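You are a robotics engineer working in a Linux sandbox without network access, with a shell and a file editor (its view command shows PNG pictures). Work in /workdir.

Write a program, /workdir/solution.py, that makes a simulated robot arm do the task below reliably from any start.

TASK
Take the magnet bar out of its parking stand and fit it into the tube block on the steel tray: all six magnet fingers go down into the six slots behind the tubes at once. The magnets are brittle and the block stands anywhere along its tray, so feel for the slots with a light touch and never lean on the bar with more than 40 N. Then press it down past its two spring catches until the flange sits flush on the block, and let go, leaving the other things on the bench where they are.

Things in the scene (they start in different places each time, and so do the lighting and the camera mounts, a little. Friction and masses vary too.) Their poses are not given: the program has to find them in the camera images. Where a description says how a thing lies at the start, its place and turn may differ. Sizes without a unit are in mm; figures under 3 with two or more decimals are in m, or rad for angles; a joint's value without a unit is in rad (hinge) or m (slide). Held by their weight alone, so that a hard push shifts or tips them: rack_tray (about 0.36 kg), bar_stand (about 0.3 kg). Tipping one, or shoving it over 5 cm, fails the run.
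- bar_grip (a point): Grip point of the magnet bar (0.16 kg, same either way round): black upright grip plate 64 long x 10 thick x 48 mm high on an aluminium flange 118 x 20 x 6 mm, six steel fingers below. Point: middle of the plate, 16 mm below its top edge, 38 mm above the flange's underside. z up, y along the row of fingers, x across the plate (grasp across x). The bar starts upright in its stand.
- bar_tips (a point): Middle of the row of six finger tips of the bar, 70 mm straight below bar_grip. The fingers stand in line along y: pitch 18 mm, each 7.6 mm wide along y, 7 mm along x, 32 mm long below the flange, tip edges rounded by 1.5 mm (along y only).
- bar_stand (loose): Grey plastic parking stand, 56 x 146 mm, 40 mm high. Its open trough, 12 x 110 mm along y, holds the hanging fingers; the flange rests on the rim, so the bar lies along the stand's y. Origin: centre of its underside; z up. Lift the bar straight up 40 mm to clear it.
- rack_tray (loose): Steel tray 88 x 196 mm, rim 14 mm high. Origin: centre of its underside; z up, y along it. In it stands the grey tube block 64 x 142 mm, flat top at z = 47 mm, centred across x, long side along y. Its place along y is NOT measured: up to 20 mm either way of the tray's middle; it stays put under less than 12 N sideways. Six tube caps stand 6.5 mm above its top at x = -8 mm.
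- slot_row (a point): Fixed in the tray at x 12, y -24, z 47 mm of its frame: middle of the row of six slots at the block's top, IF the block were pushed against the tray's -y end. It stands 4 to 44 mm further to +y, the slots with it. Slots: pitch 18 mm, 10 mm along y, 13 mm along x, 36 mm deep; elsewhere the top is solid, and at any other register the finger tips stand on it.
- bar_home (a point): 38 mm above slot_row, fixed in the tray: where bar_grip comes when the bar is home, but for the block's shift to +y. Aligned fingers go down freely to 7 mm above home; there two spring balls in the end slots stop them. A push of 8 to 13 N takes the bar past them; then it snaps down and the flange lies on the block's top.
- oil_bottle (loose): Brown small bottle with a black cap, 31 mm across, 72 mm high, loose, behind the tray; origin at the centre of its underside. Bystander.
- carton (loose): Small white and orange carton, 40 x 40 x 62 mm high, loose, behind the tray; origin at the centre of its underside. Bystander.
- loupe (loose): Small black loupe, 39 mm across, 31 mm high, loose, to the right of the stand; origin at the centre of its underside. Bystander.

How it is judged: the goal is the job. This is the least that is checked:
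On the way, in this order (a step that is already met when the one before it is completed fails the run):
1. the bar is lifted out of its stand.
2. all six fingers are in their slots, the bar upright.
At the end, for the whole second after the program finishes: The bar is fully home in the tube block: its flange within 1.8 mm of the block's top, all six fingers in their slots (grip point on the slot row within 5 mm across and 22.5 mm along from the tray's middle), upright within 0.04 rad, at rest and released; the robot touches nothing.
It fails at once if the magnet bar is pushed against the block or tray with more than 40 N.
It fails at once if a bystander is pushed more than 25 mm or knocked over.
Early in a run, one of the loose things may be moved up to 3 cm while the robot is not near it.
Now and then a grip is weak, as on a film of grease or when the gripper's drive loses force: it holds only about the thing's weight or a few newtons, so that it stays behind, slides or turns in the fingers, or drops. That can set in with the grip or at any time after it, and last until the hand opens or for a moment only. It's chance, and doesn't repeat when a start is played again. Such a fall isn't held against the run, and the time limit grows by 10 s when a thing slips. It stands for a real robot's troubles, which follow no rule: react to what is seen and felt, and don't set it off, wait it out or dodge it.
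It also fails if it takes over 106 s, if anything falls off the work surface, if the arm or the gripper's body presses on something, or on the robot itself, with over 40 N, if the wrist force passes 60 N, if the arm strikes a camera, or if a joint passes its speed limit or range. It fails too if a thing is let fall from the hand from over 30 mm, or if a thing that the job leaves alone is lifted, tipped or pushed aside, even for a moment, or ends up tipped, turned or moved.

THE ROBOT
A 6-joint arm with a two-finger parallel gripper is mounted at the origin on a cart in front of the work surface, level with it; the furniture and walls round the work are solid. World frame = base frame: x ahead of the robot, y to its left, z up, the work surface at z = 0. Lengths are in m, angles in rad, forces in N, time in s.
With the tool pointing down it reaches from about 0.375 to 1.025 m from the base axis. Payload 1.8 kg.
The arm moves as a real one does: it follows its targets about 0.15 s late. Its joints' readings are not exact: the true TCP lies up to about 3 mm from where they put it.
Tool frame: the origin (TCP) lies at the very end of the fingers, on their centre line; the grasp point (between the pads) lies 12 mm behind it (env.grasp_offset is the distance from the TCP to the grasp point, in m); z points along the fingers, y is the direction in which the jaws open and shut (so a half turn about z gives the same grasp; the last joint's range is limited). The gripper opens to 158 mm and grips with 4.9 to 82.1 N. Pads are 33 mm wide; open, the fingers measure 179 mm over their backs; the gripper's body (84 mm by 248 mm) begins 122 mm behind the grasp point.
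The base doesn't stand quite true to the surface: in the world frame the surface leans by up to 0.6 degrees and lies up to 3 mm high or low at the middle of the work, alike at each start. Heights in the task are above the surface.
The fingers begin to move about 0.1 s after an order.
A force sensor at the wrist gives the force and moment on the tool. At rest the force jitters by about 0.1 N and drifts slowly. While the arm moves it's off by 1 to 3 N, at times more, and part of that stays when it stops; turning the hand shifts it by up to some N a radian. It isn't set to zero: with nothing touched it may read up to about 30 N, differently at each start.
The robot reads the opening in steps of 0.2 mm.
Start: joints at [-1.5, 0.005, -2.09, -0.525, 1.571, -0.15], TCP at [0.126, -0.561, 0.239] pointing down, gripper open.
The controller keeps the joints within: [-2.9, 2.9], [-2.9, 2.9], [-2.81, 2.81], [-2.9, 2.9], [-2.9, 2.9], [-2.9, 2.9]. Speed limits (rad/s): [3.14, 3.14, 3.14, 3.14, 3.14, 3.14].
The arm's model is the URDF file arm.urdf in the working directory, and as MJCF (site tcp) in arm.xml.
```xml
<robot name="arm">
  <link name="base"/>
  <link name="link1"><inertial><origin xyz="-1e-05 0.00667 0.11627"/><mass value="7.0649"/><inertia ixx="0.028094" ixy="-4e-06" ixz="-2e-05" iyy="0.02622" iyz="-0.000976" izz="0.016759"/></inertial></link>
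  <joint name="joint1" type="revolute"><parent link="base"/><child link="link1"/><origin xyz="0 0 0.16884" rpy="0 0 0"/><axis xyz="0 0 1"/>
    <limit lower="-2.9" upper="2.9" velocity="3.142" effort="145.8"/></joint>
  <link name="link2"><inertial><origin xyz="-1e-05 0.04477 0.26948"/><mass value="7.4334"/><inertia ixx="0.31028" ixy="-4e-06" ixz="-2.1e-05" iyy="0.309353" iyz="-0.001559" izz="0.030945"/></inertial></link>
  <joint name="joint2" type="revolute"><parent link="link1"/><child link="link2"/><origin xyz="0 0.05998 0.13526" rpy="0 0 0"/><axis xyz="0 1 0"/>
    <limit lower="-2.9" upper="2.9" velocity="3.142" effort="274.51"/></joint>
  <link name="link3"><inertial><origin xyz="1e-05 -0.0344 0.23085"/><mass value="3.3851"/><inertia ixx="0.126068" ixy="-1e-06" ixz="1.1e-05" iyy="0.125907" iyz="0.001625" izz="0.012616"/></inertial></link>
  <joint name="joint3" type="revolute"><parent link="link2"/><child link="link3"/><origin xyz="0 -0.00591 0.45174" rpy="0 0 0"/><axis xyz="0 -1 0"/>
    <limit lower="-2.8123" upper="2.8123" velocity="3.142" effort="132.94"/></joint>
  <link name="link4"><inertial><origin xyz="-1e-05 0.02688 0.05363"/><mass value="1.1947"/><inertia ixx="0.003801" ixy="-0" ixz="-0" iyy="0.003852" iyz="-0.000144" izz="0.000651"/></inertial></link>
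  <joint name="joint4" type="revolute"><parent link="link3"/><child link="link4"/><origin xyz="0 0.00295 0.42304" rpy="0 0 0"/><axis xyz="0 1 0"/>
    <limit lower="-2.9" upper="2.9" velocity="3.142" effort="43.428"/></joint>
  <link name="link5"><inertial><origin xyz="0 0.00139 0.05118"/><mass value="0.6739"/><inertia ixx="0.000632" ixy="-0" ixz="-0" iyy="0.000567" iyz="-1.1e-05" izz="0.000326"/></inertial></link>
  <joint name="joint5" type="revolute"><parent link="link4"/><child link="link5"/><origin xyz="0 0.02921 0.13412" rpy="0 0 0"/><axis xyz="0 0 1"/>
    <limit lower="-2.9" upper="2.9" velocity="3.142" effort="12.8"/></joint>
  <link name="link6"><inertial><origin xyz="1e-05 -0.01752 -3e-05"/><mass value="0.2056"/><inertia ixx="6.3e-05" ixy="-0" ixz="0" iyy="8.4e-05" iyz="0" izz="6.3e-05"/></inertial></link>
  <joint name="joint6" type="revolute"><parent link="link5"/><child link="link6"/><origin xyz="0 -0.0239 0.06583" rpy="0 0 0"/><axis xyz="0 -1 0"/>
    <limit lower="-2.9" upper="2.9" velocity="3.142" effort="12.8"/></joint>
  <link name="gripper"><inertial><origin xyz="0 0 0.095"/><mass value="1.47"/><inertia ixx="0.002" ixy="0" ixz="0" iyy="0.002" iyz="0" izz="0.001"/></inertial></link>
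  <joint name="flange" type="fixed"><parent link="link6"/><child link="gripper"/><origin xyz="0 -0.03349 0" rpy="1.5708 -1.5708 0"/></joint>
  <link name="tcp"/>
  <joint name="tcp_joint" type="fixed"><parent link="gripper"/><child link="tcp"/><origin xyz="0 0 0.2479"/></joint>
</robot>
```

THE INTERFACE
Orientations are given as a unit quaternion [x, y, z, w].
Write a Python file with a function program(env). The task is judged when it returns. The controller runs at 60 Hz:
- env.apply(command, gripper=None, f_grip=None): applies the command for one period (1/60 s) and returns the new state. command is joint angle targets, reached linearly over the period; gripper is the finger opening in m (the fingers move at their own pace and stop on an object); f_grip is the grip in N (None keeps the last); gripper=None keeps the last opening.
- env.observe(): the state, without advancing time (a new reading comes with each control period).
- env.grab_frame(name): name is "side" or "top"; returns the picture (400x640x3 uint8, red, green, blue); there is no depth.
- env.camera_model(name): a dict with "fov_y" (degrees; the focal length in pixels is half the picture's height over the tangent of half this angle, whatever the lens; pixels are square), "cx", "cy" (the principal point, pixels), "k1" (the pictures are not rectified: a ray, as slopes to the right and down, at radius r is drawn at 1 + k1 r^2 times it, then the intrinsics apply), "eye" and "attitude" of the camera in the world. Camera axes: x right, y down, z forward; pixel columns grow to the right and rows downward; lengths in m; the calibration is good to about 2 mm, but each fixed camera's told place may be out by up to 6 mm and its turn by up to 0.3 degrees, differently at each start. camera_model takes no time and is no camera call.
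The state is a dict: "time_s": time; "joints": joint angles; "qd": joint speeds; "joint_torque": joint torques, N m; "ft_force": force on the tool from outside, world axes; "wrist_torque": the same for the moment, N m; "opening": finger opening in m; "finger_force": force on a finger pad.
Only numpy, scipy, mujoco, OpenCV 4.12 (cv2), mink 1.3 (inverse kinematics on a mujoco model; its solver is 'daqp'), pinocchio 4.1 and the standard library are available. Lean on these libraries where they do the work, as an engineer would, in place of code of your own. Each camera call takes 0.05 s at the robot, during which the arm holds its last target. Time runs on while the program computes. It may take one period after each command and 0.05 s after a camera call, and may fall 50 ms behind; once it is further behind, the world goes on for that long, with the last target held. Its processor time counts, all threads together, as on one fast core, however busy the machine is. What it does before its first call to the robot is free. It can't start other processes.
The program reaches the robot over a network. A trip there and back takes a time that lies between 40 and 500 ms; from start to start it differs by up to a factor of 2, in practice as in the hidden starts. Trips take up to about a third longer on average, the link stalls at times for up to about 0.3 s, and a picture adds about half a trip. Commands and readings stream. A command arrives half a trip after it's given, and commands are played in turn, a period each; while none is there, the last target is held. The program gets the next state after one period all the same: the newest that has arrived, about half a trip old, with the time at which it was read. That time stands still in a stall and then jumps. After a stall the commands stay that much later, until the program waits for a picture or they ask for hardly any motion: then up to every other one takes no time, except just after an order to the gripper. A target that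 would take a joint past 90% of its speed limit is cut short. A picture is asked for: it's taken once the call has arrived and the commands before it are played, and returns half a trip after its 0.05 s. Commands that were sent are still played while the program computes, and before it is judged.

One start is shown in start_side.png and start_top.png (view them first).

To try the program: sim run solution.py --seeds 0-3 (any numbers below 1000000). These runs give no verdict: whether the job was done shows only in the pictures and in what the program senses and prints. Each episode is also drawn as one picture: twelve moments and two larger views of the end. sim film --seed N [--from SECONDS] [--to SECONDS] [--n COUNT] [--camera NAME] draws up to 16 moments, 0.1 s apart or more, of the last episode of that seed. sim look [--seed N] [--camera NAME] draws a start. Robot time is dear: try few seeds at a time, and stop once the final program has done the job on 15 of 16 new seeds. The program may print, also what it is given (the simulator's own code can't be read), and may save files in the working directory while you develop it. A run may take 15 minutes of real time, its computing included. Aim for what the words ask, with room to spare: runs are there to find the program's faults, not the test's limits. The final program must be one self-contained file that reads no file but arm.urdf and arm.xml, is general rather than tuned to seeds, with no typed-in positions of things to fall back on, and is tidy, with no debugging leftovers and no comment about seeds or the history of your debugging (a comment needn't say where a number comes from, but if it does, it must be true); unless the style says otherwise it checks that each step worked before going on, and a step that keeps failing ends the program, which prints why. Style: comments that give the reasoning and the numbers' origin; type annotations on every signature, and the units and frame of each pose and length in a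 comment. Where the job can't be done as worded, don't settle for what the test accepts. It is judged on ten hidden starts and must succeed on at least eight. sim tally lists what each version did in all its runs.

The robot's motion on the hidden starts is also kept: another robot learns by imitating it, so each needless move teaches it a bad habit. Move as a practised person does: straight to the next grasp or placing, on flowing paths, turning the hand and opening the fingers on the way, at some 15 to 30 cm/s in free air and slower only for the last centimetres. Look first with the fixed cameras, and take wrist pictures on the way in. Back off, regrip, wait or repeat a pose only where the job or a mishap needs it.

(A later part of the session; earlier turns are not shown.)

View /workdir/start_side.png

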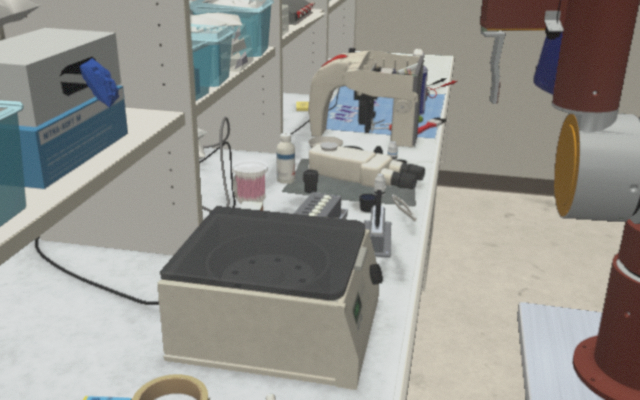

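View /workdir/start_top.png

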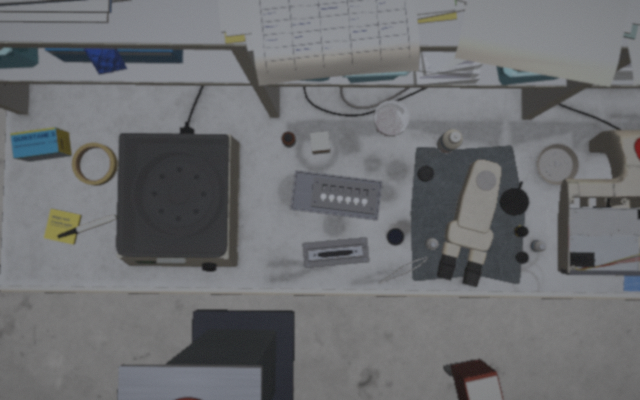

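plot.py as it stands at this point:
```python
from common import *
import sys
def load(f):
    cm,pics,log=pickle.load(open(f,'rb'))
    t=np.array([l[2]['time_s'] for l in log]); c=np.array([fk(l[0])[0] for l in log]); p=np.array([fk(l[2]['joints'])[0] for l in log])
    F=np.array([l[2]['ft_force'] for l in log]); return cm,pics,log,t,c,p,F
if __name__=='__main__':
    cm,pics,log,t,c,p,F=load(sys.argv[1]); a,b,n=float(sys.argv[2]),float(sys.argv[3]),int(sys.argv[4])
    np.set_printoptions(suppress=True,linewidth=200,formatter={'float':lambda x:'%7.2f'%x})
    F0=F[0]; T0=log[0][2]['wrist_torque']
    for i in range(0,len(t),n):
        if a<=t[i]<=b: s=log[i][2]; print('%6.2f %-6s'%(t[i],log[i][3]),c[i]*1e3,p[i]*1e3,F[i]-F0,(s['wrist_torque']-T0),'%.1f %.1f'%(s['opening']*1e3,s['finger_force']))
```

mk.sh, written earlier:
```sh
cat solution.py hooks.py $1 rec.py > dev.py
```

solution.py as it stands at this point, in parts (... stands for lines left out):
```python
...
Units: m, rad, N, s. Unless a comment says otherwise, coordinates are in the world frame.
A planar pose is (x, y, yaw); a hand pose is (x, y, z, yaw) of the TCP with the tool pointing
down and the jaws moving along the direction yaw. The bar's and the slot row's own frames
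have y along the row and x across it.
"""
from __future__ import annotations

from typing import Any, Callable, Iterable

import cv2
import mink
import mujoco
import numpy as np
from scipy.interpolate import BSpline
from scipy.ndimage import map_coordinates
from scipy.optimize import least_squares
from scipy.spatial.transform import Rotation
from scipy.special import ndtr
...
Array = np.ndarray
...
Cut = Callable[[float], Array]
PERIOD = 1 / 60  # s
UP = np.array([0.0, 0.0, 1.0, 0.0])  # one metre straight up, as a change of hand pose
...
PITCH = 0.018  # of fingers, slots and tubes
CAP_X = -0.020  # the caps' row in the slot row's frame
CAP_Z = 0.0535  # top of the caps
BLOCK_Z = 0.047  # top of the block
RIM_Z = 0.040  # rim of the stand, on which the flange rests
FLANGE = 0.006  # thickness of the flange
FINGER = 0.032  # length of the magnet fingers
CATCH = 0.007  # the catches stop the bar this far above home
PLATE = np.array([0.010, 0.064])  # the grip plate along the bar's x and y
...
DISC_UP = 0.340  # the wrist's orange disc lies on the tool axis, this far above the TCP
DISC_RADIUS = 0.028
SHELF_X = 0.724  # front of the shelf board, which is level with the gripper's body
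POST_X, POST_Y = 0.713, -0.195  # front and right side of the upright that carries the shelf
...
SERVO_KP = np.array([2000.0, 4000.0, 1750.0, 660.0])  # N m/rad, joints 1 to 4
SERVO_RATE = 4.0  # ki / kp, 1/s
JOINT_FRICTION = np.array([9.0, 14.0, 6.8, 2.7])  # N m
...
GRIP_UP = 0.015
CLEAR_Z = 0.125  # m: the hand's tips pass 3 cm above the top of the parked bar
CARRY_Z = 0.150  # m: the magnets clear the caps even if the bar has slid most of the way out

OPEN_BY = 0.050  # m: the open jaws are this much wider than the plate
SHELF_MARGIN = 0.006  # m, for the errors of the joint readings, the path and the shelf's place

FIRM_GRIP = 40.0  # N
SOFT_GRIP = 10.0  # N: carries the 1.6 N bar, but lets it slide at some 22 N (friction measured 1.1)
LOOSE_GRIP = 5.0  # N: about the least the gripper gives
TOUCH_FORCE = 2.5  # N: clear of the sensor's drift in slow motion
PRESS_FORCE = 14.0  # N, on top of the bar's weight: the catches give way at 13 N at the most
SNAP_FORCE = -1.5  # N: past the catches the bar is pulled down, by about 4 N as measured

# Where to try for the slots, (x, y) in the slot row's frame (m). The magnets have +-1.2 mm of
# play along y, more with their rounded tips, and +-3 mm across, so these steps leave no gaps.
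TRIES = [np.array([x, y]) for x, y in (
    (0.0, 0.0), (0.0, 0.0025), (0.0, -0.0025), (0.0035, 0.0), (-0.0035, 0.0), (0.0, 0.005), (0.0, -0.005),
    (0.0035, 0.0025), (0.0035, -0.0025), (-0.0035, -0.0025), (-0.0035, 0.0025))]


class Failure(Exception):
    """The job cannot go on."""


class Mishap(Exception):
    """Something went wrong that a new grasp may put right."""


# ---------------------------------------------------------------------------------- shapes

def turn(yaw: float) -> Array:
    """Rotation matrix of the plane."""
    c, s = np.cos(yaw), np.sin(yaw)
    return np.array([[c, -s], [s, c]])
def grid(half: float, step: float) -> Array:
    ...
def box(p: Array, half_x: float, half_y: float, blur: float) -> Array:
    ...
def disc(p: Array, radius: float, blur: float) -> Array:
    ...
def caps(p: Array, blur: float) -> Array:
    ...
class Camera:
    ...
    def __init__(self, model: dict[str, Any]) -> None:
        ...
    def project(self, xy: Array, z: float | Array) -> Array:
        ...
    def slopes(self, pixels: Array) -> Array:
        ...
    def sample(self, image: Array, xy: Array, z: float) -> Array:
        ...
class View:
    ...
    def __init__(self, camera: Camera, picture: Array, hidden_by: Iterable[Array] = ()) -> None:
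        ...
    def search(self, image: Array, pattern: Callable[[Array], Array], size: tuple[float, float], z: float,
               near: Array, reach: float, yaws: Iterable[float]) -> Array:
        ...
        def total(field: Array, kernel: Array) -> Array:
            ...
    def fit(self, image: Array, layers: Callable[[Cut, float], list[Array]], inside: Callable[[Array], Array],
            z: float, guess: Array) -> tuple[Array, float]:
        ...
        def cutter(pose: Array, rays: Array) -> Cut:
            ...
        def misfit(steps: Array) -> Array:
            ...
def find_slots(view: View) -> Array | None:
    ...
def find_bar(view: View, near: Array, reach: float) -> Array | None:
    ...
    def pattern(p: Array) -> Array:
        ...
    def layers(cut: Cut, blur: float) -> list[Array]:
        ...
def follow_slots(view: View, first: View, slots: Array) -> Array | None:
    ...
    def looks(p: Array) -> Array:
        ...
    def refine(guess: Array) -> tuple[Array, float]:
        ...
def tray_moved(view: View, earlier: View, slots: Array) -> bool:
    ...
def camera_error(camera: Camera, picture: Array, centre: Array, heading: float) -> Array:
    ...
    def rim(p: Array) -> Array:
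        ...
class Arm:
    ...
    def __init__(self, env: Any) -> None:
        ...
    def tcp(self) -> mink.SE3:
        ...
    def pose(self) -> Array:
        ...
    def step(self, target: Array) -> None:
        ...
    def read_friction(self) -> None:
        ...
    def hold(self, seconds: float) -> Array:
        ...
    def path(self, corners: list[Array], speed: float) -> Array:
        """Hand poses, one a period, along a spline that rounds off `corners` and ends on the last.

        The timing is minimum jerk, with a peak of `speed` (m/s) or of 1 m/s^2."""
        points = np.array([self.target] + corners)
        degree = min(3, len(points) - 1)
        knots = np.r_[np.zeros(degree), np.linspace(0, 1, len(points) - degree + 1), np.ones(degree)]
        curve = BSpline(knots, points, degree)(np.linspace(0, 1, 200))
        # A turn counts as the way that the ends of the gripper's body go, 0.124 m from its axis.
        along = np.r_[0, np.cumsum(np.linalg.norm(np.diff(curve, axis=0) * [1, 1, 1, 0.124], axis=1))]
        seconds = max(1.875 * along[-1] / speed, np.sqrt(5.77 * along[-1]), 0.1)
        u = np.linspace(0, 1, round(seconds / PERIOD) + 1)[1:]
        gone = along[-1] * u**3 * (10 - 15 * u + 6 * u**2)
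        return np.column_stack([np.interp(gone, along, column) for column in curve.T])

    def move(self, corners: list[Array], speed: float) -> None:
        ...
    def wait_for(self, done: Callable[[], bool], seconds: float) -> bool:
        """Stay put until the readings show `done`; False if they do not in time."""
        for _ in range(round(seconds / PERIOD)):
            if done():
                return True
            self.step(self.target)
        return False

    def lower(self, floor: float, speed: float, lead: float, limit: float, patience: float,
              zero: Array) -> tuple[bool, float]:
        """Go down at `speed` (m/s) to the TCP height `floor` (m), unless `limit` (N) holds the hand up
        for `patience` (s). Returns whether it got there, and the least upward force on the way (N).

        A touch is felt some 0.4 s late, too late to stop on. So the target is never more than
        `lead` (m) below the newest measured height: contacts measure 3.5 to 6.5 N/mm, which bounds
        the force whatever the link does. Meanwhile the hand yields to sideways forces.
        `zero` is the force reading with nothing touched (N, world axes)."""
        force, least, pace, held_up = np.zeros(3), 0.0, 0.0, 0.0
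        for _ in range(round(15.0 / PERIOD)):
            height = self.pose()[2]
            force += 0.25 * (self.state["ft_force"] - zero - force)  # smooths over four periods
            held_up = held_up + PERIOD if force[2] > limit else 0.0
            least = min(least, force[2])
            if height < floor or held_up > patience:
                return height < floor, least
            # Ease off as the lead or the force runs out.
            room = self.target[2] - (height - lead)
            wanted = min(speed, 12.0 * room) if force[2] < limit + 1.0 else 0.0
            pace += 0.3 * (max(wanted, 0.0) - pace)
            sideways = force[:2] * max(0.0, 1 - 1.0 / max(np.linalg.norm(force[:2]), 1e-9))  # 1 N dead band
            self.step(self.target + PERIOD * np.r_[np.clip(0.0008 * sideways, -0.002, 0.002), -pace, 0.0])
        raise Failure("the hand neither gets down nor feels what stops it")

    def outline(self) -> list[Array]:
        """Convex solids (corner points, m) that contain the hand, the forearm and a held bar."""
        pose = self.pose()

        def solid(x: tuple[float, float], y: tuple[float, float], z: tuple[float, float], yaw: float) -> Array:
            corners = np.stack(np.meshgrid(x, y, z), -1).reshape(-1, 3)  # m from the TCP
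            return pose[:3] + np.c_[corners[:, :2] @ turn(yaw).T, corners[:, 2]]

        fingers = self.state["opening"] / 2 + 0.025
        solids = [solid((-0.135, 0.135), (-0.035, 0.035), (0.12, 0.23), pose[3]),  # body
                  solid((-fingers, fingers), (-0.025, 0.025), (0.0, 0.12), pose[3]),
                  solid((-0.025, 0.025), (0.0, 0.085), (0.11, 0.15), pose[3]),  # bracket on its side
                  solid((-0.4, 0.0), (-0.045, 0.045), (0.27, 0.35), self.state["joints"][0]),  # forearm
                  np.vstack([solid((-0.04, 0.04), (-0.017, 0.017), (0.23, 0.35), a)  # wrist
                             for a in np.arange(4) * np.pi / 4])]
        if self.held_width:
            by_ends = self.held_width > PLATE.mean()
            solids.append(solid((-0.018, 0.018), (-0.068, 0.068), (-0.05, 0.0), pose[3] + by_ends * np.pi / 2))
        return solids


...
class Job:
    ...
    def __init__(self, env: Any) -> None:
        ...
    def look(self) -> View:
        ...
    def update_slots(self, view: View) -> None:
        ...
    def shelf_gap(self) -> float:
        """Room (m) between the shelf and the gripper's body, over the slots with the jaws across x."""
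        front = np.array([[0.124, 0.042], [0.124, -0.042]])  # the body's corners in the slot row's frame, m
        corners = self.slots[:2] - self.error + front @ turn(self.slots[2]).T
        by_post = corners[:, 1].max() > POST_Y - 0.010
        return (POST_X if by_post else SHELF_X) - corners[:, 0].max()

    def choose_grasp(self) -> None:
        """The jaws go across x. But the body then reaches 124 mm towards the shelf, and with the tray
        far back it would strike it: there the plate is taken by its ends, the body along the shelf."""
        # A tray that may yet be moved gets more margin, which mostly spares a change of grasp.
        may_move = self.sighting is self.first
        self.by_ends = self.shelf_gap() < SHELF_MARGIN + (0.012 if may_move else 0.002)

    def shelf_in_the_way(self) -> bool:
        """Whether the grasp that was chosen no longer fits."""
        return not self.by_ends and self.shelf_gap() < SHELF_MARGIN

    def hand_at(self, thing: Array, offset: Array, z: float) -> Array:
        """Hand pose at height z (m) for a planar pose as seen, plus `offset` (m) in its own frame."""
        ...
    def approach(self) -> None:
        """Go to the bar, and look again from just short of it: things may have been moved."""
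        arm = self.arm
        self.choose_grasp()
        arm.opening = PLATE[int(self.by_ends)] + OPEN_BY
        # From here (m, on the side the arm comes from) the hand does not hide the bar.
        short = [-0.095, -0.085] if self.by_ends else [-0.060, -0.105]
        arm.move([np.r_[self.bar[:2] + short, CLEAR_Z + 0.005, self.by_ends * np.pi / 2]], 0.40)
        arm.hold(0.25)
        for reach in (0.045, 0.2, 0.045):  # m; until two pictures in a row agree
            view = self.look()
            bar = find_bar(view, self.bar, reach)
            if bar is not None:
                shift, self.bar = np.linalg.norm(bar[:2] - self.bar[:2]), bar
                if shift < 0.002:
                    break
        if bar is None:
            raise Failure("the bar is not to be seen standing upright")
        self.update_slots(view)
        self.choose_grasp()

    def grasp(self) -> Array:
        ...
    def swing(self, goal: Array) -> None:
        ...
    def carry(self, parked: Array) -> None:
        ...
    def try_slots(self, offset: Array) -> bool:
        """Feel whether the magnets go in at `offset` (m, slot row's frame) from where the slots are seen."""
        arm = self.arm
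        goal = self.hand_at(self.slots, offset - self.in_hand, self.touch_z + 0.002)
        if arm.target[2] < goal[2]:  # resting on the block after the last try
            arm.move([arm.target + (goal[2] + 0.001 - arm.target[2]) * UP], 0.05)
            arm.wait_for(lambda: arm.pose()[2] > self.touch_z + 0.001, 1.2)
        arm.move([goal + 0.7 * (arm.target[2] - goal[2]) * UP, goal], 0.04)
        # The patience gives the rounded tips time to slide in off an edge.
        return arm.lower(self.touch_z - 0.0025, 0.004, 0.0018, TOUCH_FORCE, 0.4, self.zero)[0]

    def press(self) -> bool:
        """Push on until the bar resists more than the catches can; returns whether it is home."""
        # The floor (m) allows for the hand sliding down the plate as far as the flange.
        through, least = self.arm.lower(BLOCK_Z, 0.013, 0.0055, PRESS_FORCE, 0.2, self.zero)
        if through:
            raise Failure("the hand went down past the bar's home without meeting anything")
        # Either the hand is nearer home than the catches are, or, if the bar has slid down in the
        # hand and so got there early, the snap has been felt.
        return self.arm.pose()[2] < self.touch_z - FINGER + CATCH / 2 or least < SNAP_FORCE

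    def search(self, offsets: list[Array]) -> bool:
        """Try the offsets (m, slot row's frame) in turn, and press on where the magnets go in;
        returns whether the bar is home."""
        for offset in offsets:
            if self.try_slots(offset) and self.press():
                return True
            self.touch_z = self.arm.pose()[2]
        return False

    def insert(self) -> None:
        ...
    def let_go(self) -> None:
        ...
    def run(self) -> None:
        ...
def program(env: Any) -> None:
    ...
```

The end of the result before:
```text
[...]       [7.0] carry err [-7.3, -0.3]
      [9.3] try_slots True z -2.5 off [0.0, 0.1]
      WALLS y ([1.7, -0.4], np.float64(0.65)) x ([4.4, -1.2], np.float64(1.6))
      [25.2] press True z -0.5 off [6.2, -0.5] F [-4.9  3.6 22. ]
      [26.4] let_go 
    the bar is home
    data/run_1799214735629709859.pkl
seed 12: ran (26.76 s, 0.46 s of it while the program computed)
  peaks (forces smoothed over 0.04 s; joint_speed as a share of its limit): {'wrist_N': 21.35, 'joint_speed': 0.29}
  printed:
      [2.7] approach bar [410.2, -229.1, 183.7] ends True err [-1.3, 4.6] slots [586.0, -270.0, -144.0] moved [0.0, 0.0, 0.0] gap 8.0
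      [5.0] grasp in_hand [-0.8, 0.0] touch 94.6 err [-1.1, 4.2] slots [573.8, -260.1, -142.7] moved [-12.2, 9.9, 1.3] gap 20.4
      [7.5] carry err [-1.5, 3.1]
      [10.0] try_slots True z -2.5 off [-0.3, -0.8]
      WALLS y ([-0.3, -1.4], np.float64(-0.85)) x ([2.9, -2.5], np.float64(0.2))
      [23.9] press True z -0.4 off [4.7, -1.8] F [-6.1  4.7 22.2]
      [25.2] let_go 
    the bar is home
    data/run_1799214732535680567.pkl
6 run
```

```bash
cd /workdir; python - <<'E'
s=open('solution.py').read()
def rep(a,b):
    global s
    assert s.count(a)==1,a
    s=s.replace(a,b)
i=s.index("    def lower("); j=s.index("    def outline(")
s=s[:i]+'''    def lower(self, push: Push, zero: Array, floor: float, pull: float = -np.inf) -> bool:
        """Go down by feel. True on reaching the TCP height `floor` (m), or as soon as the upward force
        falls below `pull` (N); False if the hand is held up first.

        A touch is felt some 0.4 s late, too late to stop on. So the target is kept within the push's
        lead of the newest measured height, which bounds the force whatever the link does. Meanwhile
        the hand yields to sideways forces. `zero` is the reading with nothing touched (N, world axes)."""
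        force, pace, held_up = np.zeros(3), 0.0, 0.0
        for _ in range(round(15.0 / PERIOD)):
            height = self.pose()[2]
            force += 0.25 * (self.state["ft_force"] - zero - force)  # smooths over four periods
            if height < floor or force[2] < pull:
                return True
            held_up = held_up + PERIOD if force[2] > push.limit else 0.0
            if held_up > push.patience:
                return False
            room = max(self.target[2] - (height - push.lead), 0.0)
            wanted = min(push.speed, 12.0 * room) if force[2] < push.limit + 1.0 else 0.0
            pace += 0.3 * (wanted - pace)
            # 0.8 mm/s per newton beyond the first: slow enough to be stable with the delay.
            sideways = force[:2] * max(0.0, 1 - 1.0 / max(np.linalg.norm(force[:2]), 1e-9))
            self.step(self.target + PERIOD * np.r_[np.clip(0.0008 * sideways, -0.002, 0.002), -pace, 0.0])
        raise Failure("the hand neither gets down nor feels what stops it")

'''+s[j:]
i=s.index("TOUCH_FORCE = "); j=s.index("# Where to try")
s=s[:i]+'''SNAP_FORCE = -1.5  # N: past the catches the bar is pulled down, by about 4 N as measured


class Push(NamedTuple):
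    """A way of going down on to something. Contacts measure 3.5 to 6.5 N per millimetre of lead."""

    speed: float  # m/s
    lead: float  # m that the target may be below the measured height
    limit: float  # N of upward force that counts as being held up
    patience: float  # s for which it must last


FEEL = Push(0.004, 0.0018, 2.5, 0.4)  # the patience lets the rounded tips slide in off an edge
PRESS = Push(0.013, 0.0055, 14.0, 0.2)  # the catches give way at 13 N at the most
SEAT = Push(0.008, 0.0030, 3.0, 0.1)  # once past them, only until the flange is felt to lie on the block

'''+s[j:]
rep("Callable, Iterable\n","Callable, Iterable, NamedTuple\n")
rep('''self.touch_z + 0.001, 1.2)
''','''self.touch_z + 0.001, 1.2)
            self.zero = arm.hold(0.1)
''')
rep('''        # The patience gives the rounded tips time to slide in off an edge.
        return arm.lower(self.touch_z - 0.0025, 0.004, 0.0018, TOUCH_FORCE, 0.4, self.zero)[0]
''','''        return arm.lower(FEEL, self.zero, self.touch_z - 0.0025)
''')
i=s.index("    def press("); j=s.index("    def search(self, offsets")
s=s[:i]+'''    def press(self) -> bool:
        """Push the bar past the catches and on to the block; returns whether it is home."""
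        arm = self.arm
        floor = BLOCK_Z  # m: lower than the hand gets even if it slides down the plate to the flange
        near_home = self.touch_z - FINGER + CATCH / 2  # TCP height halfway from the catches to home, m
        snapped = arm.lower(PRESS, self.zero, floor, SNAP_FORCE)
        if snapped:
            arm.lower(SEAT, self.zero, floor)
            if arm.pose()[2] > near_home:  # early, as when the bar has slid down in the hand: make sure
                arm.lower(PRESS, self.zero, floor)
        if arm.pose()[2] < floor:
            raise Failure("the hand went down past the bar's home without meeting anything")
        return snapped or arm.pose()[2] < near_home

'''+s[j:]
open('solution.py','w').write(s)
E
sh mk.sh; sim run dev.py --seeds 13-20 | grep -v drawn
```

```text
seed 13: ran (17.08 s, 0.53 s of it while the program computed)
  peaks (forces smoothed over 0.04 s; joint_speed as a share of its limit): {'wrist_N': 21.06, 'joint_speed': 0.3}
  printed:
      [2.5] approach bar [373.5, -267.6, 88.5] ends False err [4.5, 3.0] slots [531.4, -306.2, -106.3] moved [-6.2, -27.4, 0.2] gap 69.3
      [4.9] grasp in_hand [0.0, -0.7] touch 94.6 err [5.2, 3.8] slots [531.4, -306.2, -106.3] moved [-6.2, -27.4, 0.2] gap 70.1
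      [7.4] carry err [5.2, 2.9]
      [10.0] try_slots True z -2.5 off [0.2, -0.1]
      [13.9] press True z -0.4 off [4.5, -2.5] F [-5.1  3.9 22.2]
      [15.4] let_go 
    the bar is home
    data/run_1799214811661050529.pkl
seed 14: ran (15.97 s, 0.48 s of it while the program computed)
  peaks (forces smoothed over 0.04 s; joint_speed as a share of its limit): {'wrist_N': 18.91, 'joint_speed': 0.29}
  printed:
      [2.8] approach bar [468.0, -321.7, 177.5] ends True err [-2.4, 6.0] slots [579.8, -277.1, 164.9] moved [0.0, 0.0, 0.0] gap 12.5
      [5.0] grasp in_hand [-1.4, 0.0] touch 94.8 err [-2.5, 6.5] slots [600.3, -282.1, 168.4] moved [20.5, -5.0, 3.5] gap -8.1
      [7.4] carry err [-2.3, 6.5]
      [9.8] try_slots True z -2.5 off [0.2, 0.3]
      [13.2] press True z -0.5 off [4.3, -1.9] F [-3.9  4.  19.1]
      [14.4] let_go 
    the bar is home
    data/run_1799214814113981300.pkl
seed 15: ran (15.82 s, 0.63 s of it while the program computed)
  peaks (forces smoothed over 0.04 s; joint_speed as a share of its limit): {'wrist_N': 11.38, 'joint_speed': 0.33}
  printed:
      [2.5] approach bar [399.6, -266.4, 322.9] ends False err [0.5, 1.6] slots [547.0, -291.8, -200.4] moved [0.0, 0.0, 0.0] gap 47.6
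      [4.6] grasp in_hand [0.0, -0.6] touch 94.7 err [0.5, 2.2] slots [566.7, -275.6, -201.6] moved [19.7, 16.2, -1.2] gap 27.9
      [7.3] carry err [1.1, 1.9]
      [9.7] try_slots True z -2.5 off [0.2, 0.2]
      [13.1] press True z -0.3 off [1.3, -0.2] F [-1.9  3.9  8.5]
      [14.3] let_go 
    the bar is home
    data/run_1799214812147573358.pkl
seed 16: ran (16.92 s, 0.65 s of it while the program computed)
  peaks (forces smoothed over 0.04 s; joint_speed as a share of its limit): {'wrist_N': 23.38, 'joint_speed': 0.52}
  printed:
      [2.4] approach bar [393.9, -336.4, -693.0] ends False err [-6.3, -3.4] slots [568.9, -274.2, -62.1] moved [-6.2, -17.8, 2.5] gap 22.4
      [5.0] grasp in_hand [0.0, -0.8] touch 94.5 err [-5.7, -3.1] slots [568.9, -274.2, -62.1] moved [-6.2, -17.8, 2.5] gap 23.1
      [7.7] carry err [-5.5, -3.8]
      [10.4] try_slots True z -2.5 off [-0.0, -0.0]
      [14.1] press True z -0.7 off [4.1, -1.3] F [-7.3  4.2 23.8]
      [15.4] let_go 
    the bar is home
    data/run_1799214813144137647.pkl
seed 17: ran (15.21 s, 0.52 s of it while the program computed)
  peaks (forces smoothed over 0.04 s; joint_speed as a share of its limit): {'wrist_N': 20.79, 'joint_speed': 0.39}
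  printed:
      [2.3] approach bar [403.2, -339.8, 167.1] ends True err [-6.4, 3.2] slots [580.6, -304.5, -62.4] moved [0.0, 0.0, 0.0] gap 10.6
      [4.5] grasp in_hand [-1.6, 0.0] touch 94.6 err [-5.9, 3.7] slots [581.0, -321.2, -63.4] moved [0.4, -16.6, -1.0] gap 10.7
      [7.1] carry err [-5.5, 2.7]
      [9.3] try_slots True z -2.6 off [0.0, 0.0]
      [12.6] press True z -0.6 off [4.3, -1.3] F [-6.   4.1 21.7]
      [13.7] let_go 
    the bar is home
    data/run_1799214831852004367.pkl
seed 18: ran (16.8 s, 0.48 s of it while the program computed)
  peaks (forces smoothed over 0.04 s; joint_speed as a share of its limit): {'wrist_N': 20.89, 'joint_speed': 0.67}
  printed:
      [2.9] approach bar [423.8, -285.0, 257.3] ends False err [2.2, 5.1] slots [587.0, -259.2, -177.6] moved [3.6, 30.2, 1.3] gap 9.8
      [5.7] grasp in_hand [0.0, 0.4] touch 94.4 err [1.7, 4.8] slots [587.0, -259.2, -177.6] moved [3.6, 30.2, 1.3] gap 9.3
      [8.1] carry err [1.0, 4.3]
      [10.5] try_slots True z -2.5 off [0.0, 0.0]
      [14.0] press True z -0.5 off [4.6, -1.0] F [-5.3  3.6 21.3]
      [15.2] let_go 
    the bar is home
    data/run_1799214832120915626.pkl
seed 19: ran (17.97 s, 0.57 s of it while the program computed)
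  peaks (forces smoothed over 0.04 s; joint_speed as a share of its limit): {'wrist_N': 20.19, 'joint_speed': 0.45}
  printed:
      [3.1] approach bar [431.4, -235.2, -464.3] ends True err [2.4, 6.3] slots [581.7, -347.4, -186.6] moved [0.0, 0.0, 0.0] gap 15.0
      [5.4] grasp in_hand [-0.4, 0.0] touch 94.6 err [2.3, 6.4] slots [600.1, -335.7, -193.6] moved [18.4, 11.8, -7.0] gap -3.5
      [8.3] carry err [2.4, 6.6]
      [10.8] try_slots True z -2.5 off [0.1, 0.3]
      [14.8] press True z -0.2 off [3.9, -1.1] F [-5.3  3.9 20.4]
      [16.2] let_go 
    the bar is home
    data/run_1799214833377715949.pkl
seed 20: ran (17.52 s, 0.5 s of it while the program computed)
  peaks (forces smoothed over 0.04 s; joint_speed as a share of its limit): {'wrist_N': 16.61, 'joint_speed': 0.27}
  printed:
      [3.0] approach bar [434.8, -233.0, 514.4] ends True err [-3.2, -5.4] slots [599.2, -379.6, 17.9] moved [-0.5, -23.6, 5.6] gap -3.1
      [5.5] grasp in_hand [-1.5, 0.0] touch 94.6 err [-2.7, -5.3] slots [599.2, -379.6, 17.9] moved [-0.5, -23.6, 5.6] gap -2.6
      [8.4] carry err [-1.4, -5.4]
      [11.0] try_slots True z -2.5 off [-0.0, -0.0]
      [14.6] press True z -0.1 off [3.8, -1.6] F [-3.3  4.1 16.9]
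      [15.9] let_go 
    the bar is home
    data/run_1799214835090439244.pkl
8 run
```

```bash
cd /workdir; python plot.py data/run_1799214811661050529.pkl 7.4 16 6 | cut -c1-150; python - <<'E'
from plot import *
for f in ('data/run_1799214832120915626.pkl','data/run_1799214813144137647.pkl'):
    cm,pics,log,t,c,p,F=load(f); V=np.array([l[2]['qd'] for l in log]); C=np.array([l[0] for l in log]); i,j=np.unravel_index(abs(V).argmax(),V.shape); print(t[i],j,V[i,j],abs(np.diff(C,axis=0)).max(0)*60, np.diff(t)[i-25:i+3].round(2))
E
```

View /workdir/pics/film_12_13.png

```text
  7.42        [ 526.14 -309.19  104.47] [ 526.45 -309.22  104.91] [  -0.05    0.43   -2.18] [   0.07   -0.09    0.38] 10.0 10.0
  7.52 try_sl [ 525.91 -308.96  104.10] [ 526.45 -309.18  104.79] [   0.06    0.54   -2.24] [   0.07   -0.08    0.38] 10.0 10.0
  7.62 try_sl [ 526.05 -308.58  102.49] [ 526.44 -309.17  104.72] [   0.00    0.38   -2.21] [   0.08   -0.08    0.37] 10.0 10.0
  7.72 try_sl [ 526.15 -308.25   98.85] [ 526.42 -309.15  104.66] [   0.30    0.52   -1.93] [   0.05   -0.11    0.38] 10.0 10.0
  7.82 try_sl [ 526.20 -308.24   96.62] [ 526.11 -308.88  104.33] [   0.21    0.84   -2.39] [   0.08   -0.09    0.37] 9.8 40.0
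  7.92 try_sl [ 526.24 -308.27   96.51] [ 526.13 -308.90  104.08] [   0.37    0.45   -1.76] [   0.07   -0.10    0.37] 9.8 40.0
  8.03 try_sl [ 526.26 -308.29   96.54] [ 525.97 -308.88  102.26] [  -0.25    0.46   -2.01] [   0.06   -0.06    0.38] 9.8 40.0
  8.12 try_sl [ 526.28 -308.31   96.56] [ 526.28 -308.20   99.42] [  -0.18    0.81   -2.07] [   0.09   -0.13    0.38] 9.8 40.0
  8.21 try_sl [ 526.29 -308.31   96.51] [ 525.76 -307.88   96.88] [  -0.38    0.59   -2.85] [   0.07   -0.07    0.38] 9.8 40.0
  8.31 try_sl [ 526.29 -308.32   96.18] [ 525.95 -307.81   96.14] [   0.09    0.99   -2.49] [   0.08   -0.09    0.38] 9.8 40.0
  8.43 try_sl [ 526.30 -308.32   95.79] [ 526.34 -308.18   96.52] [   0.03    0.77   -2.20] [   0.04   -0.09    0.38] 9.8 40.0
  8.53 try_sl [ 526.30 -308.33   95.40] [ 526.23 -308.06   96.36] [  -0.07    0.72   -2.48] [   0.08   -0.07    0.38] 9.8 40.0
  8.62 try_sl [ 526.30 -308.33   95.00] [ 526.34 -308.16   96.50] [   0.11    0.62   -2.16] [   0.06   -0.11    0.36] 9.8 40.0
  8.71 try_sl [ 526.30 -308.33   94.68] [ 526.50 -308.23   96.37] [  -0.20    0.63   -2.13] [   0.08   -0.10    0.36] 9.8 40.0
  8.80 try_sl [ 526.30 -308.33   94.51] [ 526.57 -308.41   96.06] [  -0.44    0.57   -2.38] [   0.06   -0.08    0.37] 9.8 40.0
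  8.90 try_sl [ 526.30 -308.33   94.20] [ 526.63 -308.36   95.60] [  -0.27    0.60   -2.22] [   0.08   -0.08    0.38] 9.8 40.0
  9.02 try_sl [ 526.30 -308.33   93.84] [ 526.62 -308.39   95.21] [   0.17    0.53   -2.16] [   0.06   -0.09    0.38] 9.8 40.0
  9.12 try_sl [ 526.30 -308.33   93.46] [ 526.21 -308.07   94.50] [  -0.25    0.44   -2.24] [   0.08   -0.08    0.37] 9.8 40.0
  9.22 try_sl [ 526.30 -308.33   93.06] [ 526.40 -308.16   94.42] [   0.05    0.77   -2.29] [   0.08   -0.11    0.38] 9.8 40.0
  9.32 try_sl [ 526.31 -308.33   92.67] [ 526.46 -308.28   94.18] [  -0.36    0.44   -2.67] [   0.06   -0.09    0.39] 9.8 40.0
  9.43 try_sl [ 526.31 -308.33   92.32] [ 526.57 -308.31   93.90] [  -0.18    0.70   -2.38] [   0.08   -0.10    0.39] 9.8 40.0
  9.52 try_sl [ 526.31 -308.33   92.06] [ 526.55 -308.35   93.62] [  -0.05    0.28   -2.17] [   0.05   -0.10    0.36] 9.8 40.0
  9.57 try_sl [ 526.31 -308.33   91.83] [ 526.37 -308.15   93.23] [  -0.10    0.59   -2.48] [   0.07   -0.08    0.38] 9.8 40.0
  9.71 try_sl [ 526.31 -308.33   91.48] [ 526.29 -308.12   92.70] [   0.15    0.52   -2.08] [   0.07   -0.09    0.38] 9.8 40.0
  9.82 try_sl [ 526.31 -308.33   91.08] [ 526.40 -308.23   92.46] [  -0.15    0.58   -2.17] [   0.09   -0.11    0.36] 9.8 40.0
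  9.92 try_sl [ 526.31 -308.33   90.68] [ 526.39 -308.38   92.22] [   0.13    0.62   -2.10] [   0.07   -0.08    0.38] 9.8 40.0
 10.03 press  [ 526.31 -308.33   90.36] [ 526.52 -308.46   92.04] [  -0.04    0.62   -2.19] [   0.07   -0.10    0.38] 9.8 40.0
 10.12 press  [ 526.31 -308.33   89.37] [ 526.28 -308.26   91.48] [  -0.02    0.69   -2.02] [   0.08   -0.09    0.38] 9.8 40.0
 10.22 press  [ 526.31 -308.33   88.11] [ 526.11 -308.16   90.92] [   0.06    1.09   -2.48] [   0.07   -0.08    0.37] 9.8 40.0
 10.31 press  [ 526.31 -308.33   86.81] [ 526.27 -308.25   90.74] [  -0.29    0.63   -2.20] [   0.07   -0.11    0.39] 9.8 40.0
 10.41 press  [ 526.31 -308.33   85.55] [ 526.32 -308.32   90.41] [  -0.17    0.51   -2.23] [   0.06   -0.09    0.37] 9.8 40.0
 10.53 press  [ 526.31 -308.33   84.70] [ 526.42 -308.36   89.51] [  -0.38    0.40   -1.71] [   0.07   -0.11    0.37] 9.8 40.0
 10.62 press  [ 526.31 -308.33   83.78] [ 526.30 -308.29   88.18] [   0.18    0.23   -2.14] [   0.06   -0.09    0.38] 9.8 40.0
 10.69 press  [ 526.31 -308.33   82.60] [ 526.25 -308.24   87.30] [   0.14    0.57   -2.21] [   0.07   -0.11    0.37] 9.8 40.0
 10.82 press  [ 526.31 -308.33   81.53] [ 526.33 -308.29   85.94] [  -0.06    0.87   -2.52] [   0.08   -0.10    0.38] 9.8 40.0
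 10.88 press  [ 526.31 -308.33   80.31] [ 526.28 -308.29   85.24] [  -0.14    0.75   -2.37] [   0.07   -0.10    0.38] 9.8 40.0
 11.02 press  [ 526.31 -308.33   79.46] [ 526.37 -308.33   84.13] [  -0.02    0.89   -2.45] [   0.07   -0.09    0.38] 9.8 40.0
 11.12 press  [ 526.31 -308.33   78.46] [ 526.37 -308.35   82.96] [  -0.11    0.60   -2.34] [   0.06   -0.10    0.38] 9.8 40.0
 11.22 press  [ 526.31 -308.33   77.30] [ 526.26 -308.26   82.00] [   0.06    0.81   -2.27] [   0.07   -0.09    0.38] 9.8 40.0
 11.32 press  [ 526.31 -308.33   76.32] [ 526.40 -308.38   81.00] [   0.05    0.79   -2.15] [   0.07   -0.09    0.37] 9.8 40.0
 11.43 press  [ 526.31 -308.33   75.30] [ 526.28 -308.27   79.87] [   0.10    0.51   -2.05] [   0.08   -0.10    0.37] 9.8 40.0
 11.52 press  [ 526.31 -308.33   74.28] [ 526.34 -308.33   79.07] [  -0.29    0.67   -2.29] [   0.08   -0.09    0.37] 9.8 40.0
 11.62 press  [ 526.31 -308.33   73.37] [ 526.39 -308.35   77.95] [  -0.21    0.57   -2.59] [   0.06   -0.11    0.38] 9.8 40.0
 11.69 press  [ 526.31 -308.33   72.56] [ 526.31 -308.31   77.15] [  -0.23    0.26   -2.42] [   0.06   -0.10    0.37] 9.8 40.0
 11.82 press  [ 526.31 -308.33   71.58] [ 526.34 -308.31   75.91] [  -0.08    0.44   -2.43] [   0.07   -0.09    0.37] 9.8 40.0
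 11.92 press  [ 526.31 -308.33   70.33] [ 526.35 -308.34   74.90] [   0.17    0.41   -2.35] [   0.06   -0.09    0.38] 9.8 40.0
 12.02 press  [ 526.31 -308.33   69.21] [ 526.32 -308.30   73.91] [  -0.22    0.70   -2.60] [   0.07   -0.10    0.36] 9.8 40.0
 12.12 press  [ 526.31 -308.33   68.21] [ 526.32 -308.31   72.94] [   0.13    0.61   -2.46] [   0.06   -0.10    0.37] 9.8 40.0
 12.21 press  [ 526.31 -308.33   67.31] [ 526.37 -308.33   72.28] [  -0.12    0.80   -2.13] [   0.07   -0.09    0.39] 9.8 40.0
 12.32 press  [ 526.31 -308.33   66.56] [ 526.40 -308.38   71.14] [  -0.28    0.75   -2.10] [   0.07   -0.10    0.38] 9.8 40.0
 12.43 press  [ 526.31 -308.33   65.47] [ 526.28 -308.32   69.76] [  -0.28    0.91   -2.19] [   0.05   -0.09    0.38] 9.8 40.0
 12.47 press  [ 526.31 -308.33   64.38] [ 526.36 -308.49   69.45] [  -0.45    1.01   -0.87] [   0.10    0.03    0.38] 9.8 40.0
 12.62 press  [ 526.31 -308.33   63.79] [ 527.32 -308.73   68.87] [  -0.68    2.03    2.46] [   0.46    0.16    0.32] 9.8 40.0
 12.72 press  [ 526.29 -308.31   63.26] [ 527.29 -308.96   68.19] [  -0.82    1.61    2.91] [   0.32    0.16    0.30] 9.8 40.0
 12.79 press  [ 526.28 -308.29   62.62] [ 527.25 -308.78   67.30] [   0.08    1.20    1.32] [   0.16   -0.12    0.36] 9.8 40.0
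 12.89 press  [ 526.29 -308.29   61.59] [ 526.72 -308.43   65.43] [   1.68   -0.14   -2.04] [  -0.14   -0.53    0.38] 9.8 40.0
 13.03 press  [ 526.31 -308.30   60.33] [ 524.48 -307.86   62.52] [  -1.00   -0.55   -2.80] [  -0.28    0.05    0.38] 9.8 40.0
 13.12 press  [ 526.31 -308.30   59.03] [ 525.16 -307.98   62.51] [  -0.35   -0.07   -2.61] [  -0.13   -0.03    0.38] 9.8 40.0
 13.22 press  [ 526.31 -308.30   57.74] [ 525.71 -308.06   62.46] [  -0.54    0.70   -1.71] [   0.00    0.02    0.37] 9.8 40.0
 13.31 press  [ 526.31 -308.30   56.95] [ 526.32 -308.28   62.40] [  -0.57    1.56    0.49] [   0.20    0.10    0.34] 9.8 40.0
 13.41 press  [ 526.30 -308.29   56.79] [ 527.32 -308.64   62.34] [  -2.48    3.40    6.41] [   0.91    0.76    0.29] 9.8 40.0
 13.51 press  [ 526.58 -308.48   57.99] [ 528.21 -309.43   62.31] [  -3.56    3.19   10.98] [   1.09    1.03    0.38] 9.8 40.0
 13.51 press  [ 526.84 -308.68   59.43] [ 528.21 -309.43   62.31] [  -3.56    3.19   10.98] [   1.09    1.03    0.38] 9.8 40.0
 13.72 press  [ 526.36 -308.29   58.53] [ 530.09 -310.97   62.24] [  -4.53    4.57   19.23] [   1.56    1.62    0.40] 9.8 40.1
 13.81 press  [ 525.97 -307.94   57.93] [ 530.40 -311.21   62.23] [  -4.72    4.40   19.85] [   1.62    1.67    0.41] 9.8 40.1
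 13.93 press  [ 525.64 -307.64   57.54] [ 530.49 -311.27   62.23] [  -5.22    4.45   20.00] [   1.64    1.69    0.40] 9.8 40.1
 14.03 let_go [ 527.20 -308.88   61.37] [ 530.50 -311.28   62.23] [  -5.06    4.38   19.76] [   1.64    1.71    0.40] 9.8 40.1
 14.12 let_go [ 526.59 -308.39   63.47] [ 530.51 -311.29   62.23] [  -5.03    4.34   19.57] [   1.62    1.69    0.41] 9.8 40.1
 14.20 let_go [ 526.18 -308.07   63.05] [ 530.52 -311.31   62.24] [  -4.99    4.46   19.35] [   1.62    1.69    0.41] 9.8 40.1
 14.32 let_go [ 525.92 -307.86   62.77] [ 530.47 -311.30   62.24] [  -4.44    3.76   19.30] [   1.48    1.48    0.41] 9.8 40.1
 14.41 let_go [ 525.74 -307.72   62.59] [ 530.44 -311.30   62.24] [  -4.17    3.59   19.91] [   1.42    1.42    0.41] 9.8 40.1
 14.52 let_go [ 525.62 -307.63   62.47] [ 530.42 -311.30   62.25] [  -3.51    3.21   18.80] [   1.34    1.30    0.42] 9.8 40.1
 14.59 let_go [ 525.55 -307.57   62.39] [ 529.83 -310.80   62.42] [   2.00   -0.74    6.48] [   0.15   -0.47    0.36] 9.8 40.0
 14.71 let_go [ 525.50 -307.52   62.33] [ 527.04 -308.88   60.86] [  -0.35    1.20   -0.05] [   0.11   -0.07    0.37] 18.1 0.0
 14.81 let_go [ 525.46 -307.50   63.55] [ 525.98 -308.05   60.23] [  -0.31    0.48   -0.58] [   0.09   -0.07    0.38] 44.7 0.0
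 14.93 let_go [ 525.44 -307.48   72.40] [ 526.26 -308.19   61.62] [   0.00    0.42   -0.19] [   0.08   -0.07    0.39] 58.7 0.0
 15.00 let_go [ 525.42 -307.47   89.51] [ 526.10 -308.17   61.95] [   0.11    0.79   -0.72] [   0.07   -0.08    0.37] 59.7 0.0
 15.12 let_go [ 525.41 -307.46  109.12] [ 526.35 -308.27   62.70] [  -0.17    0.67   -0.41] [   0.07   -0.09    0.38] 60.0 0.0
 15.22 let_go [ 525.41 -307.45  123.91] [ 526.22 -308.27   62.83] [  -0.01    0.40   -0.19] [   0.03   -0.11    0.38] 60.0 0.0
 15.32 let_go [ 525.40 -307.45  129.71] [ 525.37 -307.56   62.74] [  -0.02    0.50   -0.96] [   0.07   -0.11    0.37] 60.0 0.0
4.3417 5 2.1109132082558415 [5.84771239e-01 5.79864227e-01 5.08970326e-01 7.80711225e-01
 3.49766610e-06 2.15299438e+00] [0.02 0.02 0.02 0.02 0.   0.02 0.02 0.02 0.03 0.02 0.02 0.02 0.02 0.02
 0.02 0.02 0.02 0.02 0.02 0.02 0.02 0.02 0.02 0.02 0.02 0.   0.01 0.02]
3.8833 5 1.6428634294530533 [6.57587076e-01 5.91134619e-01 3.87436362e-01 8.35353810e-01
 5.83321175e-06 1.68761062e+00] [0.02 0.02 0.02 0.02 0.02 0.02 0.02 0.03 0.02 0.02 0.02 0.02 0.02 0.02
 0.01 0.02 0.02 0.02 0.02 0.02 0.02 0.02 0.   0.01 0.02 0.02 0.02 0.05]
```

```text
The path /workdir/pics/film_12_13.png does not exist. Please provide a valid path.
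```

```bash
cd /workdir; python - <<'E'
s=open('solution.py').read()
def rep(a,b):
    global s
    assert s.count(a)==1,a
    s=s.replace(a,b)
rep("SNAP_FORCE = -1.5  # N: past the catches the bar is pulled down, by about 4 N as measured\n","")
rep('''floor: float, pull: float = -np.inf) -> bool:
        """Go down by feel. True on reaching the TCP height `floor` (m), or as soon as the upward force
        falls below `pull` (N); False if the hand is held up first.
''','''floor: float, until_snap: bool = False) -> bool:
        """Go down by feel. True on reaching the TCP height `floor` (m) or, if asked, on feeling
        something give way; False if the hand is held up first.
''')
rep('''        force, pace, held_up = np.zeros(3), 0.0, 0.0
''','''        force, pace, held_up = np.zeros(3), 0.0, 0.0
        peak, peak_height = 0.0, -np.inf  # the greatest upward force so far, N, and where it was, m
''')
rep('''            if height < floor or force[2] < pull:
''','''            if force[2] > peak:
                peak, peak_height = force[2], height
            # At the catches the sensor shows 5 N or more, which is gone again 3 mm further down.
            snapped = peak > 3.0 and force[2] < peak - 3.0 and height < peak_height - 0.002
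            if height < floor or (until_snap and snapped):
''')
rep("floor, SNAP_FORCE)","floor, until_snap=True)")
rep('''        # A turn counts as the way that the ends of the gripper's body go, 0.124 m from its axis.
''','''        # A radian of turn counts as 0.2 m, which keeps the last joint under 2/3 of its speed limit.
''')
rep("[1, 1, 1, 0.124]","[1, 1, 1, 0.2]")
i=s.index("    def choose_grasp("); j=s.index("    def shelf_in_the_way")
s=s[:i]+'''    def choose_grasp(self, spare: float) -> None:
        """The jaws go across x. But the body then reaches 124 mm towards the shelf, and with the tray
        far back it would strike it. Without `spare` (m) of room beyond the margin, the plate is
        taken by its ends, which turns the body along the shelf."""
        self.by_ends = self.shelf_gap() < SHELF_MARGIN + spare

'''+s[j:]
rep('''        self.choose_grasp()
        arm.opening''','''        self.choose_grasp(0.0)
        arm.opening''')
rep('''        self.choose_grasp()
''','''        # A tray that has not been moved yet may still be: more room mostly spares a change of grasp.
        self.choose_grasp(0.012 if self.sighting is self.first else 0.002)
''')
open('solution.py','w').write(s)
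E
cat > scan.py <<'E'
from plot import *
import glob,sys
for f in sorted(glob.glob('data/run*'))[int(sys.argv[1]):]:
    cm,pics,log,t,c,p,F=load(f); ff=np.array([l[2]['finger_force'] for l in log]); g=np.array([l[1] if l[1] is not None else 1 for l in log])
    bad=(g==0)&(ff>0.5)&(abs(ff-40)>2)&(abs(ff-10)>1)
    print(f[-12:],bad.sum(),[(round(a,2),round(b,1)) for a,b in zip(t[bad].tolist(),ff[bad].tolist())][::3][:14] if bad.sum()>12 else '')
E
python scan.py 0; ls pics | tail -20
```

```text
49347960.pkl 2019 [(5.73, 32.8), (5.79, 30.0), (5.83, 30.0), (5.89, 30.0), (5.94, 30.0), (5.99, 30.0), (6.04, 30.0), (6.08, 30.0), (6.12, 30.0), (6.2, 30.0), (6.24, 30.0), (6.92, 30.0), (6.98, 30.0), (7.03, 30.0)]
04914303.pkl 54 [(6.53, 12.0), (6.58, 12.0), (6.62, 12.0), (6.68, 12.0), (6.73, 12.0), (6.78, 12.0), (6.8, 12.0), (6.88, 12.0), (6.92, 12.0), (6.98, 12.0), (7.03, 12.0), (7.08, 12.0), (7.13, 12.0), (7.54, 12.0)]
85227732.pkl 56 [(6.67, 12.1), (6.75, 12.0), (6.8, 12.0), (6.85, 12.0), (6.88, 12.0), (6.93, 12.0), (7.0, 12.0), (7.05, 12.0), (7.09, 12.0), (7.15, 12.0), (7.18, 12.0), (7.2, 12.0), (7.72, 12.0), (7.75, 12.0)]
75480087.pkl 87 [(12.42, 12.0), (12.47, 12.0), (12.53, 12.0), (12.56, 12.0), (12.62, 12.0), (12.67, 12.0), (12.72, 12.0), (12.77, 12.0), (12.82, 12.0), (12.88, 12.0), (12.94, 12.0), (12.99, 12.0), (13.04, 12.0), (13.54, 12.0)]
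10218890.pkl 326 [(6.47, 12.0), (6.53, 12.0), (6.58, 12.0), (6.62, 12.0), (6.67, 12.0), (6.72, 12.0), (6.78, 12.0), (6.83, 12.0), (6.86, 12.0), (6.92, 12.0), (6.97, 12.0), (7.03, 12.0), (7.08, 12.0), (7.12, 12.0)]
16692727.pkl 0 
64863992.pkl 0 
78960884.pkl 7 
33036453.pkl 0 
35680567.pkl 0 
29709859.pkl 0 
61050529.pkl 0 
47573358.pkl 0 
44137647.pkl 0 
13981300.pkl 0 
52004367.pkl 0 
20915626.pkl 0 
77715949.pkl 0 
90439244.pkl 0 
look_19.png
look_2.png
look_20.png
look_21.png
look_22.png
look_23.png
look_24.png
look_25.png
look_26.png
look_27.png
look_28.png
look_3.png
look_4.png
look_5.png
look_6.png
look_7.png
look_8.png
look_9.png
part_0_5.png
part_1_4.png
```

```bash
cd /workdir; python plot.py data/run_1799214406775480087.pkl 17.7 18.5 2 | cut -c1-150; python - <<'E'
from plot import *
cm,pics,log,t,c,p,F=load('data/run_1799214705578960884.pkl'); ff=np.array([l[2]['finger_force'] for l in log]); bad=np.where((ff>0.5)&(abs(ff-40)>2)&(abs(ff-10)>1))[0]
for i in sorted(set(bad)|set(bad+1)): print(t[i],log[i][3],ff[i].round(1),log[i][2]['opening'],(p[i]*1e3).round(1),(F[i]-F[0]).round(1))
E
ls pics | grep film
```

```text
 17.72 try_sl [ 599.70 -331.04   93.40] [ 598.64 -329.95   94.65] [   2.81   -0.97   -1.55] [   0.08   -0.09   -0.22] 63.6 40.0
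 17.74 try_sl [ 599.70 -331.04   93.27] [ 598.65 -329.98   94.68] [   2.98   -1.17   -1.72] [   0.07   -0.10   -0.23] 63.6 40.0
 17.77 try_sl [ 599.70 -331.04   93.14] [ 598.67 -330.01   94.71] [   3.09   -1.14   -1.52] [   0.07   -0.11   -0.21] 63.6 40.0
 17.78 try_sl [ 599.70 -331.04   93.02] [ 598.68 -330.01   94.72] [   2.79   -1.09   -1.69] [   0.08   -0.09   -0.22] 63.6 40.0
 17.82 try_sl [ 599.70 -331.04   92.95] [ 598.82 -330.10   94.80] [   2.63   -1.28   -1.51] [   0.08   -0.09   -0.21] 63.8 18.9
 17.85 try_sl [ 599.70 -331.05   92.91] [ 599.07 -330.24   94.96] [   2.63   -1.07   -1.50] [   0.11   -0.10   -0.21] 63.8 15.7
 17.92 try_sl [ 599.70 -331.05   92.89] [ 599.78 -330.43   95.53] [   2.67   -0.62   -1.22] [   0.20   -0.11   -0.23] 63.8 14.8
 17.95 try_sl [ 599.70 -331.05   92.89] [ 600.04 -330.49   95.70] [   3.07   -0.57   -1.06] [   0.22   -0.12   -0.22] 63.8 14.8
 17.98 try_sl [ 599.70 -331.05   92.88] [ 600.15 -330.53   95.74] [   2.90   -0.61   -1.16] [   0.24   -0.11   -0.22] 63.8 14.8
 18.00 try_sl [ 599.70 -331.05   92.88] [ 600.17 -330.54   95.73] [   2.69   -0.38   -1.22] [   0.27   -0.09   -0.22] 63.8 14.8
 18.03 try_sl [ 599.70 -331.05   92.88] [ 600.23 -330.58   95.75] [   2.44   -0.33   -0.92] [   0.31   -0.07   -0.21] 63.8 14.8
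 18.07 try_sl [ 599.70 -331.05   92.88] [ 600.45 -330.65   95.76] [   2.72   -0.37   -0.46] [   0.33   -0.09   -0.23] 63.8 14.8
 18.12 try_sl [ 599.70 -331.05   92.88] [ 600.88 -330.68   95.58] [   3.20   -0.03    0.55] [   0.40   -0.12   -0.22] 63.8 14.8
 18.15 try_sl [ 599.70 -331.05   92.88] [ 600.98 -330.60   95.42] [   3.12    0.10    0.92] [   0.51   -0.15   -0.23] 63.8 14.8
 18.18 try_sl [ 599.70 -331.05   92.88] [ 601.05 -330.36   95.06] [   3.33    0.01   -0.10] [   0.57   -0.25   -0.21] 63.8 14.8
 18.22 try_sl [ 599.71 -331.04   92.88] [ 600.77 -330.18   94.46] [   3.41   -0.23   -1.51] [   0.49   -0.22   -0.22] 63.8 14.8
 18.25 try_sl [ 599.72 -331.02   92.84] [ 600.34 -330.05   93.76] [   2.78   -0.19   -2.24] [   0.47   -0.16   -0.21] 63.8 14.8
 18.28 try_sl [ 599.72 -331.03   92.75] [ 600.07 -330.05   93.26] [   2.57    0.07   -2.51] [   0.49   -0.13   -0.22] 63.8 14.8
 18.31 try_sl [ 599.71 -331.03   92.64] [ 600.08 -330.07   93.10] [   2.69   -0.22   -2.16] [   0.51   -0.16   -0.22] 63.8 14.8
 18.34 try_sl [ 599.71 -331.03   92.52] [ 600.15 -330.08   93.06] [   2.97   -0.19   -1.65] [   0.49   -0.13   -0.21] 63.6 40.0
 18.36 try_sl [ 599.71 -331.03   92.39] [ 600.16 -330.08   93.05] [   2.93   -0.25   -1.84] [   0.45   -0.10   -0.22] 63.6 40.0
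 18.38 try_sl [ 599.71 -331.04   92.26] [ 600.17 -330.07   93.03] [   2.88   -0.13   -1.51] [   0.41   -0.11   -0.21] 63.6 40.0
 18.42 try_sl [ 599.71 -331.04   92.13] [ 600.18 -330.09   92.98] [   2.86   -0.34   -1.32] [   0.45   -0.15   -0.21] 63.6 40.0
 18.48 try_sl [ 599.71 -331.04   91.99] [ 600.14 -330.09   92.87] [   2.88    0.12   -1.50] [   0.46   -0.19   -0.22] 63.6 40.0
16.925 probe 23.0 0.06381200000000001 [ 584.2 -266.8   85.6] [-2.1  1.1 -1.9]
16.925 probe 23.0 0.06381200000000001 [ 584.2 -266.8   85.6] [-2.1  1.1 -1.9]
16.925 probe 23.0 0.06381200000000001 [ 584.2 -266.8   85.6] [-2.1  1.1 -1.9]
16.9333 probe 19.2 0.06381200000000001 [ 584.2 -266.8   85.6] [-1.9  0.9 -2. ]
16.95 probe 15.4 0.06381200000000001 [ 584.2 -266.8   85.6] [-1.9  1.2 -1.6]
16.9667 probe 13.8 0.06381200000000001 [ 584.3 -266.8   85.6] [-1.9  1.1 -1.6]
16.9833 probe 13.1 0.06381200000000001 [ 584.4 -266.8   85.7] [-1.8  0.8 -1.5]
17.0 probe 40.0 0.06364 [ 584.4 -266.8   85.7] [-1.9  0.7 -1.9]
film_10_3.png
film_10_4.png
film_10_5.png
film_10_6.png
film_16_10.png
film_16_11.png
film_16_12.png
film_16_7.png
film_16_8.png
film_16_9.png
film_24_13.png
film_24_14.png
film_24_15.png
film_24_16.png
film_24_17.png
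film_24_18.png
film_24_19.png
film_24_20.png
film_2_0.png
film_2_1.png
film_3_2.png
film_6_3.png
film_6_4.png
film_6_5.png
```

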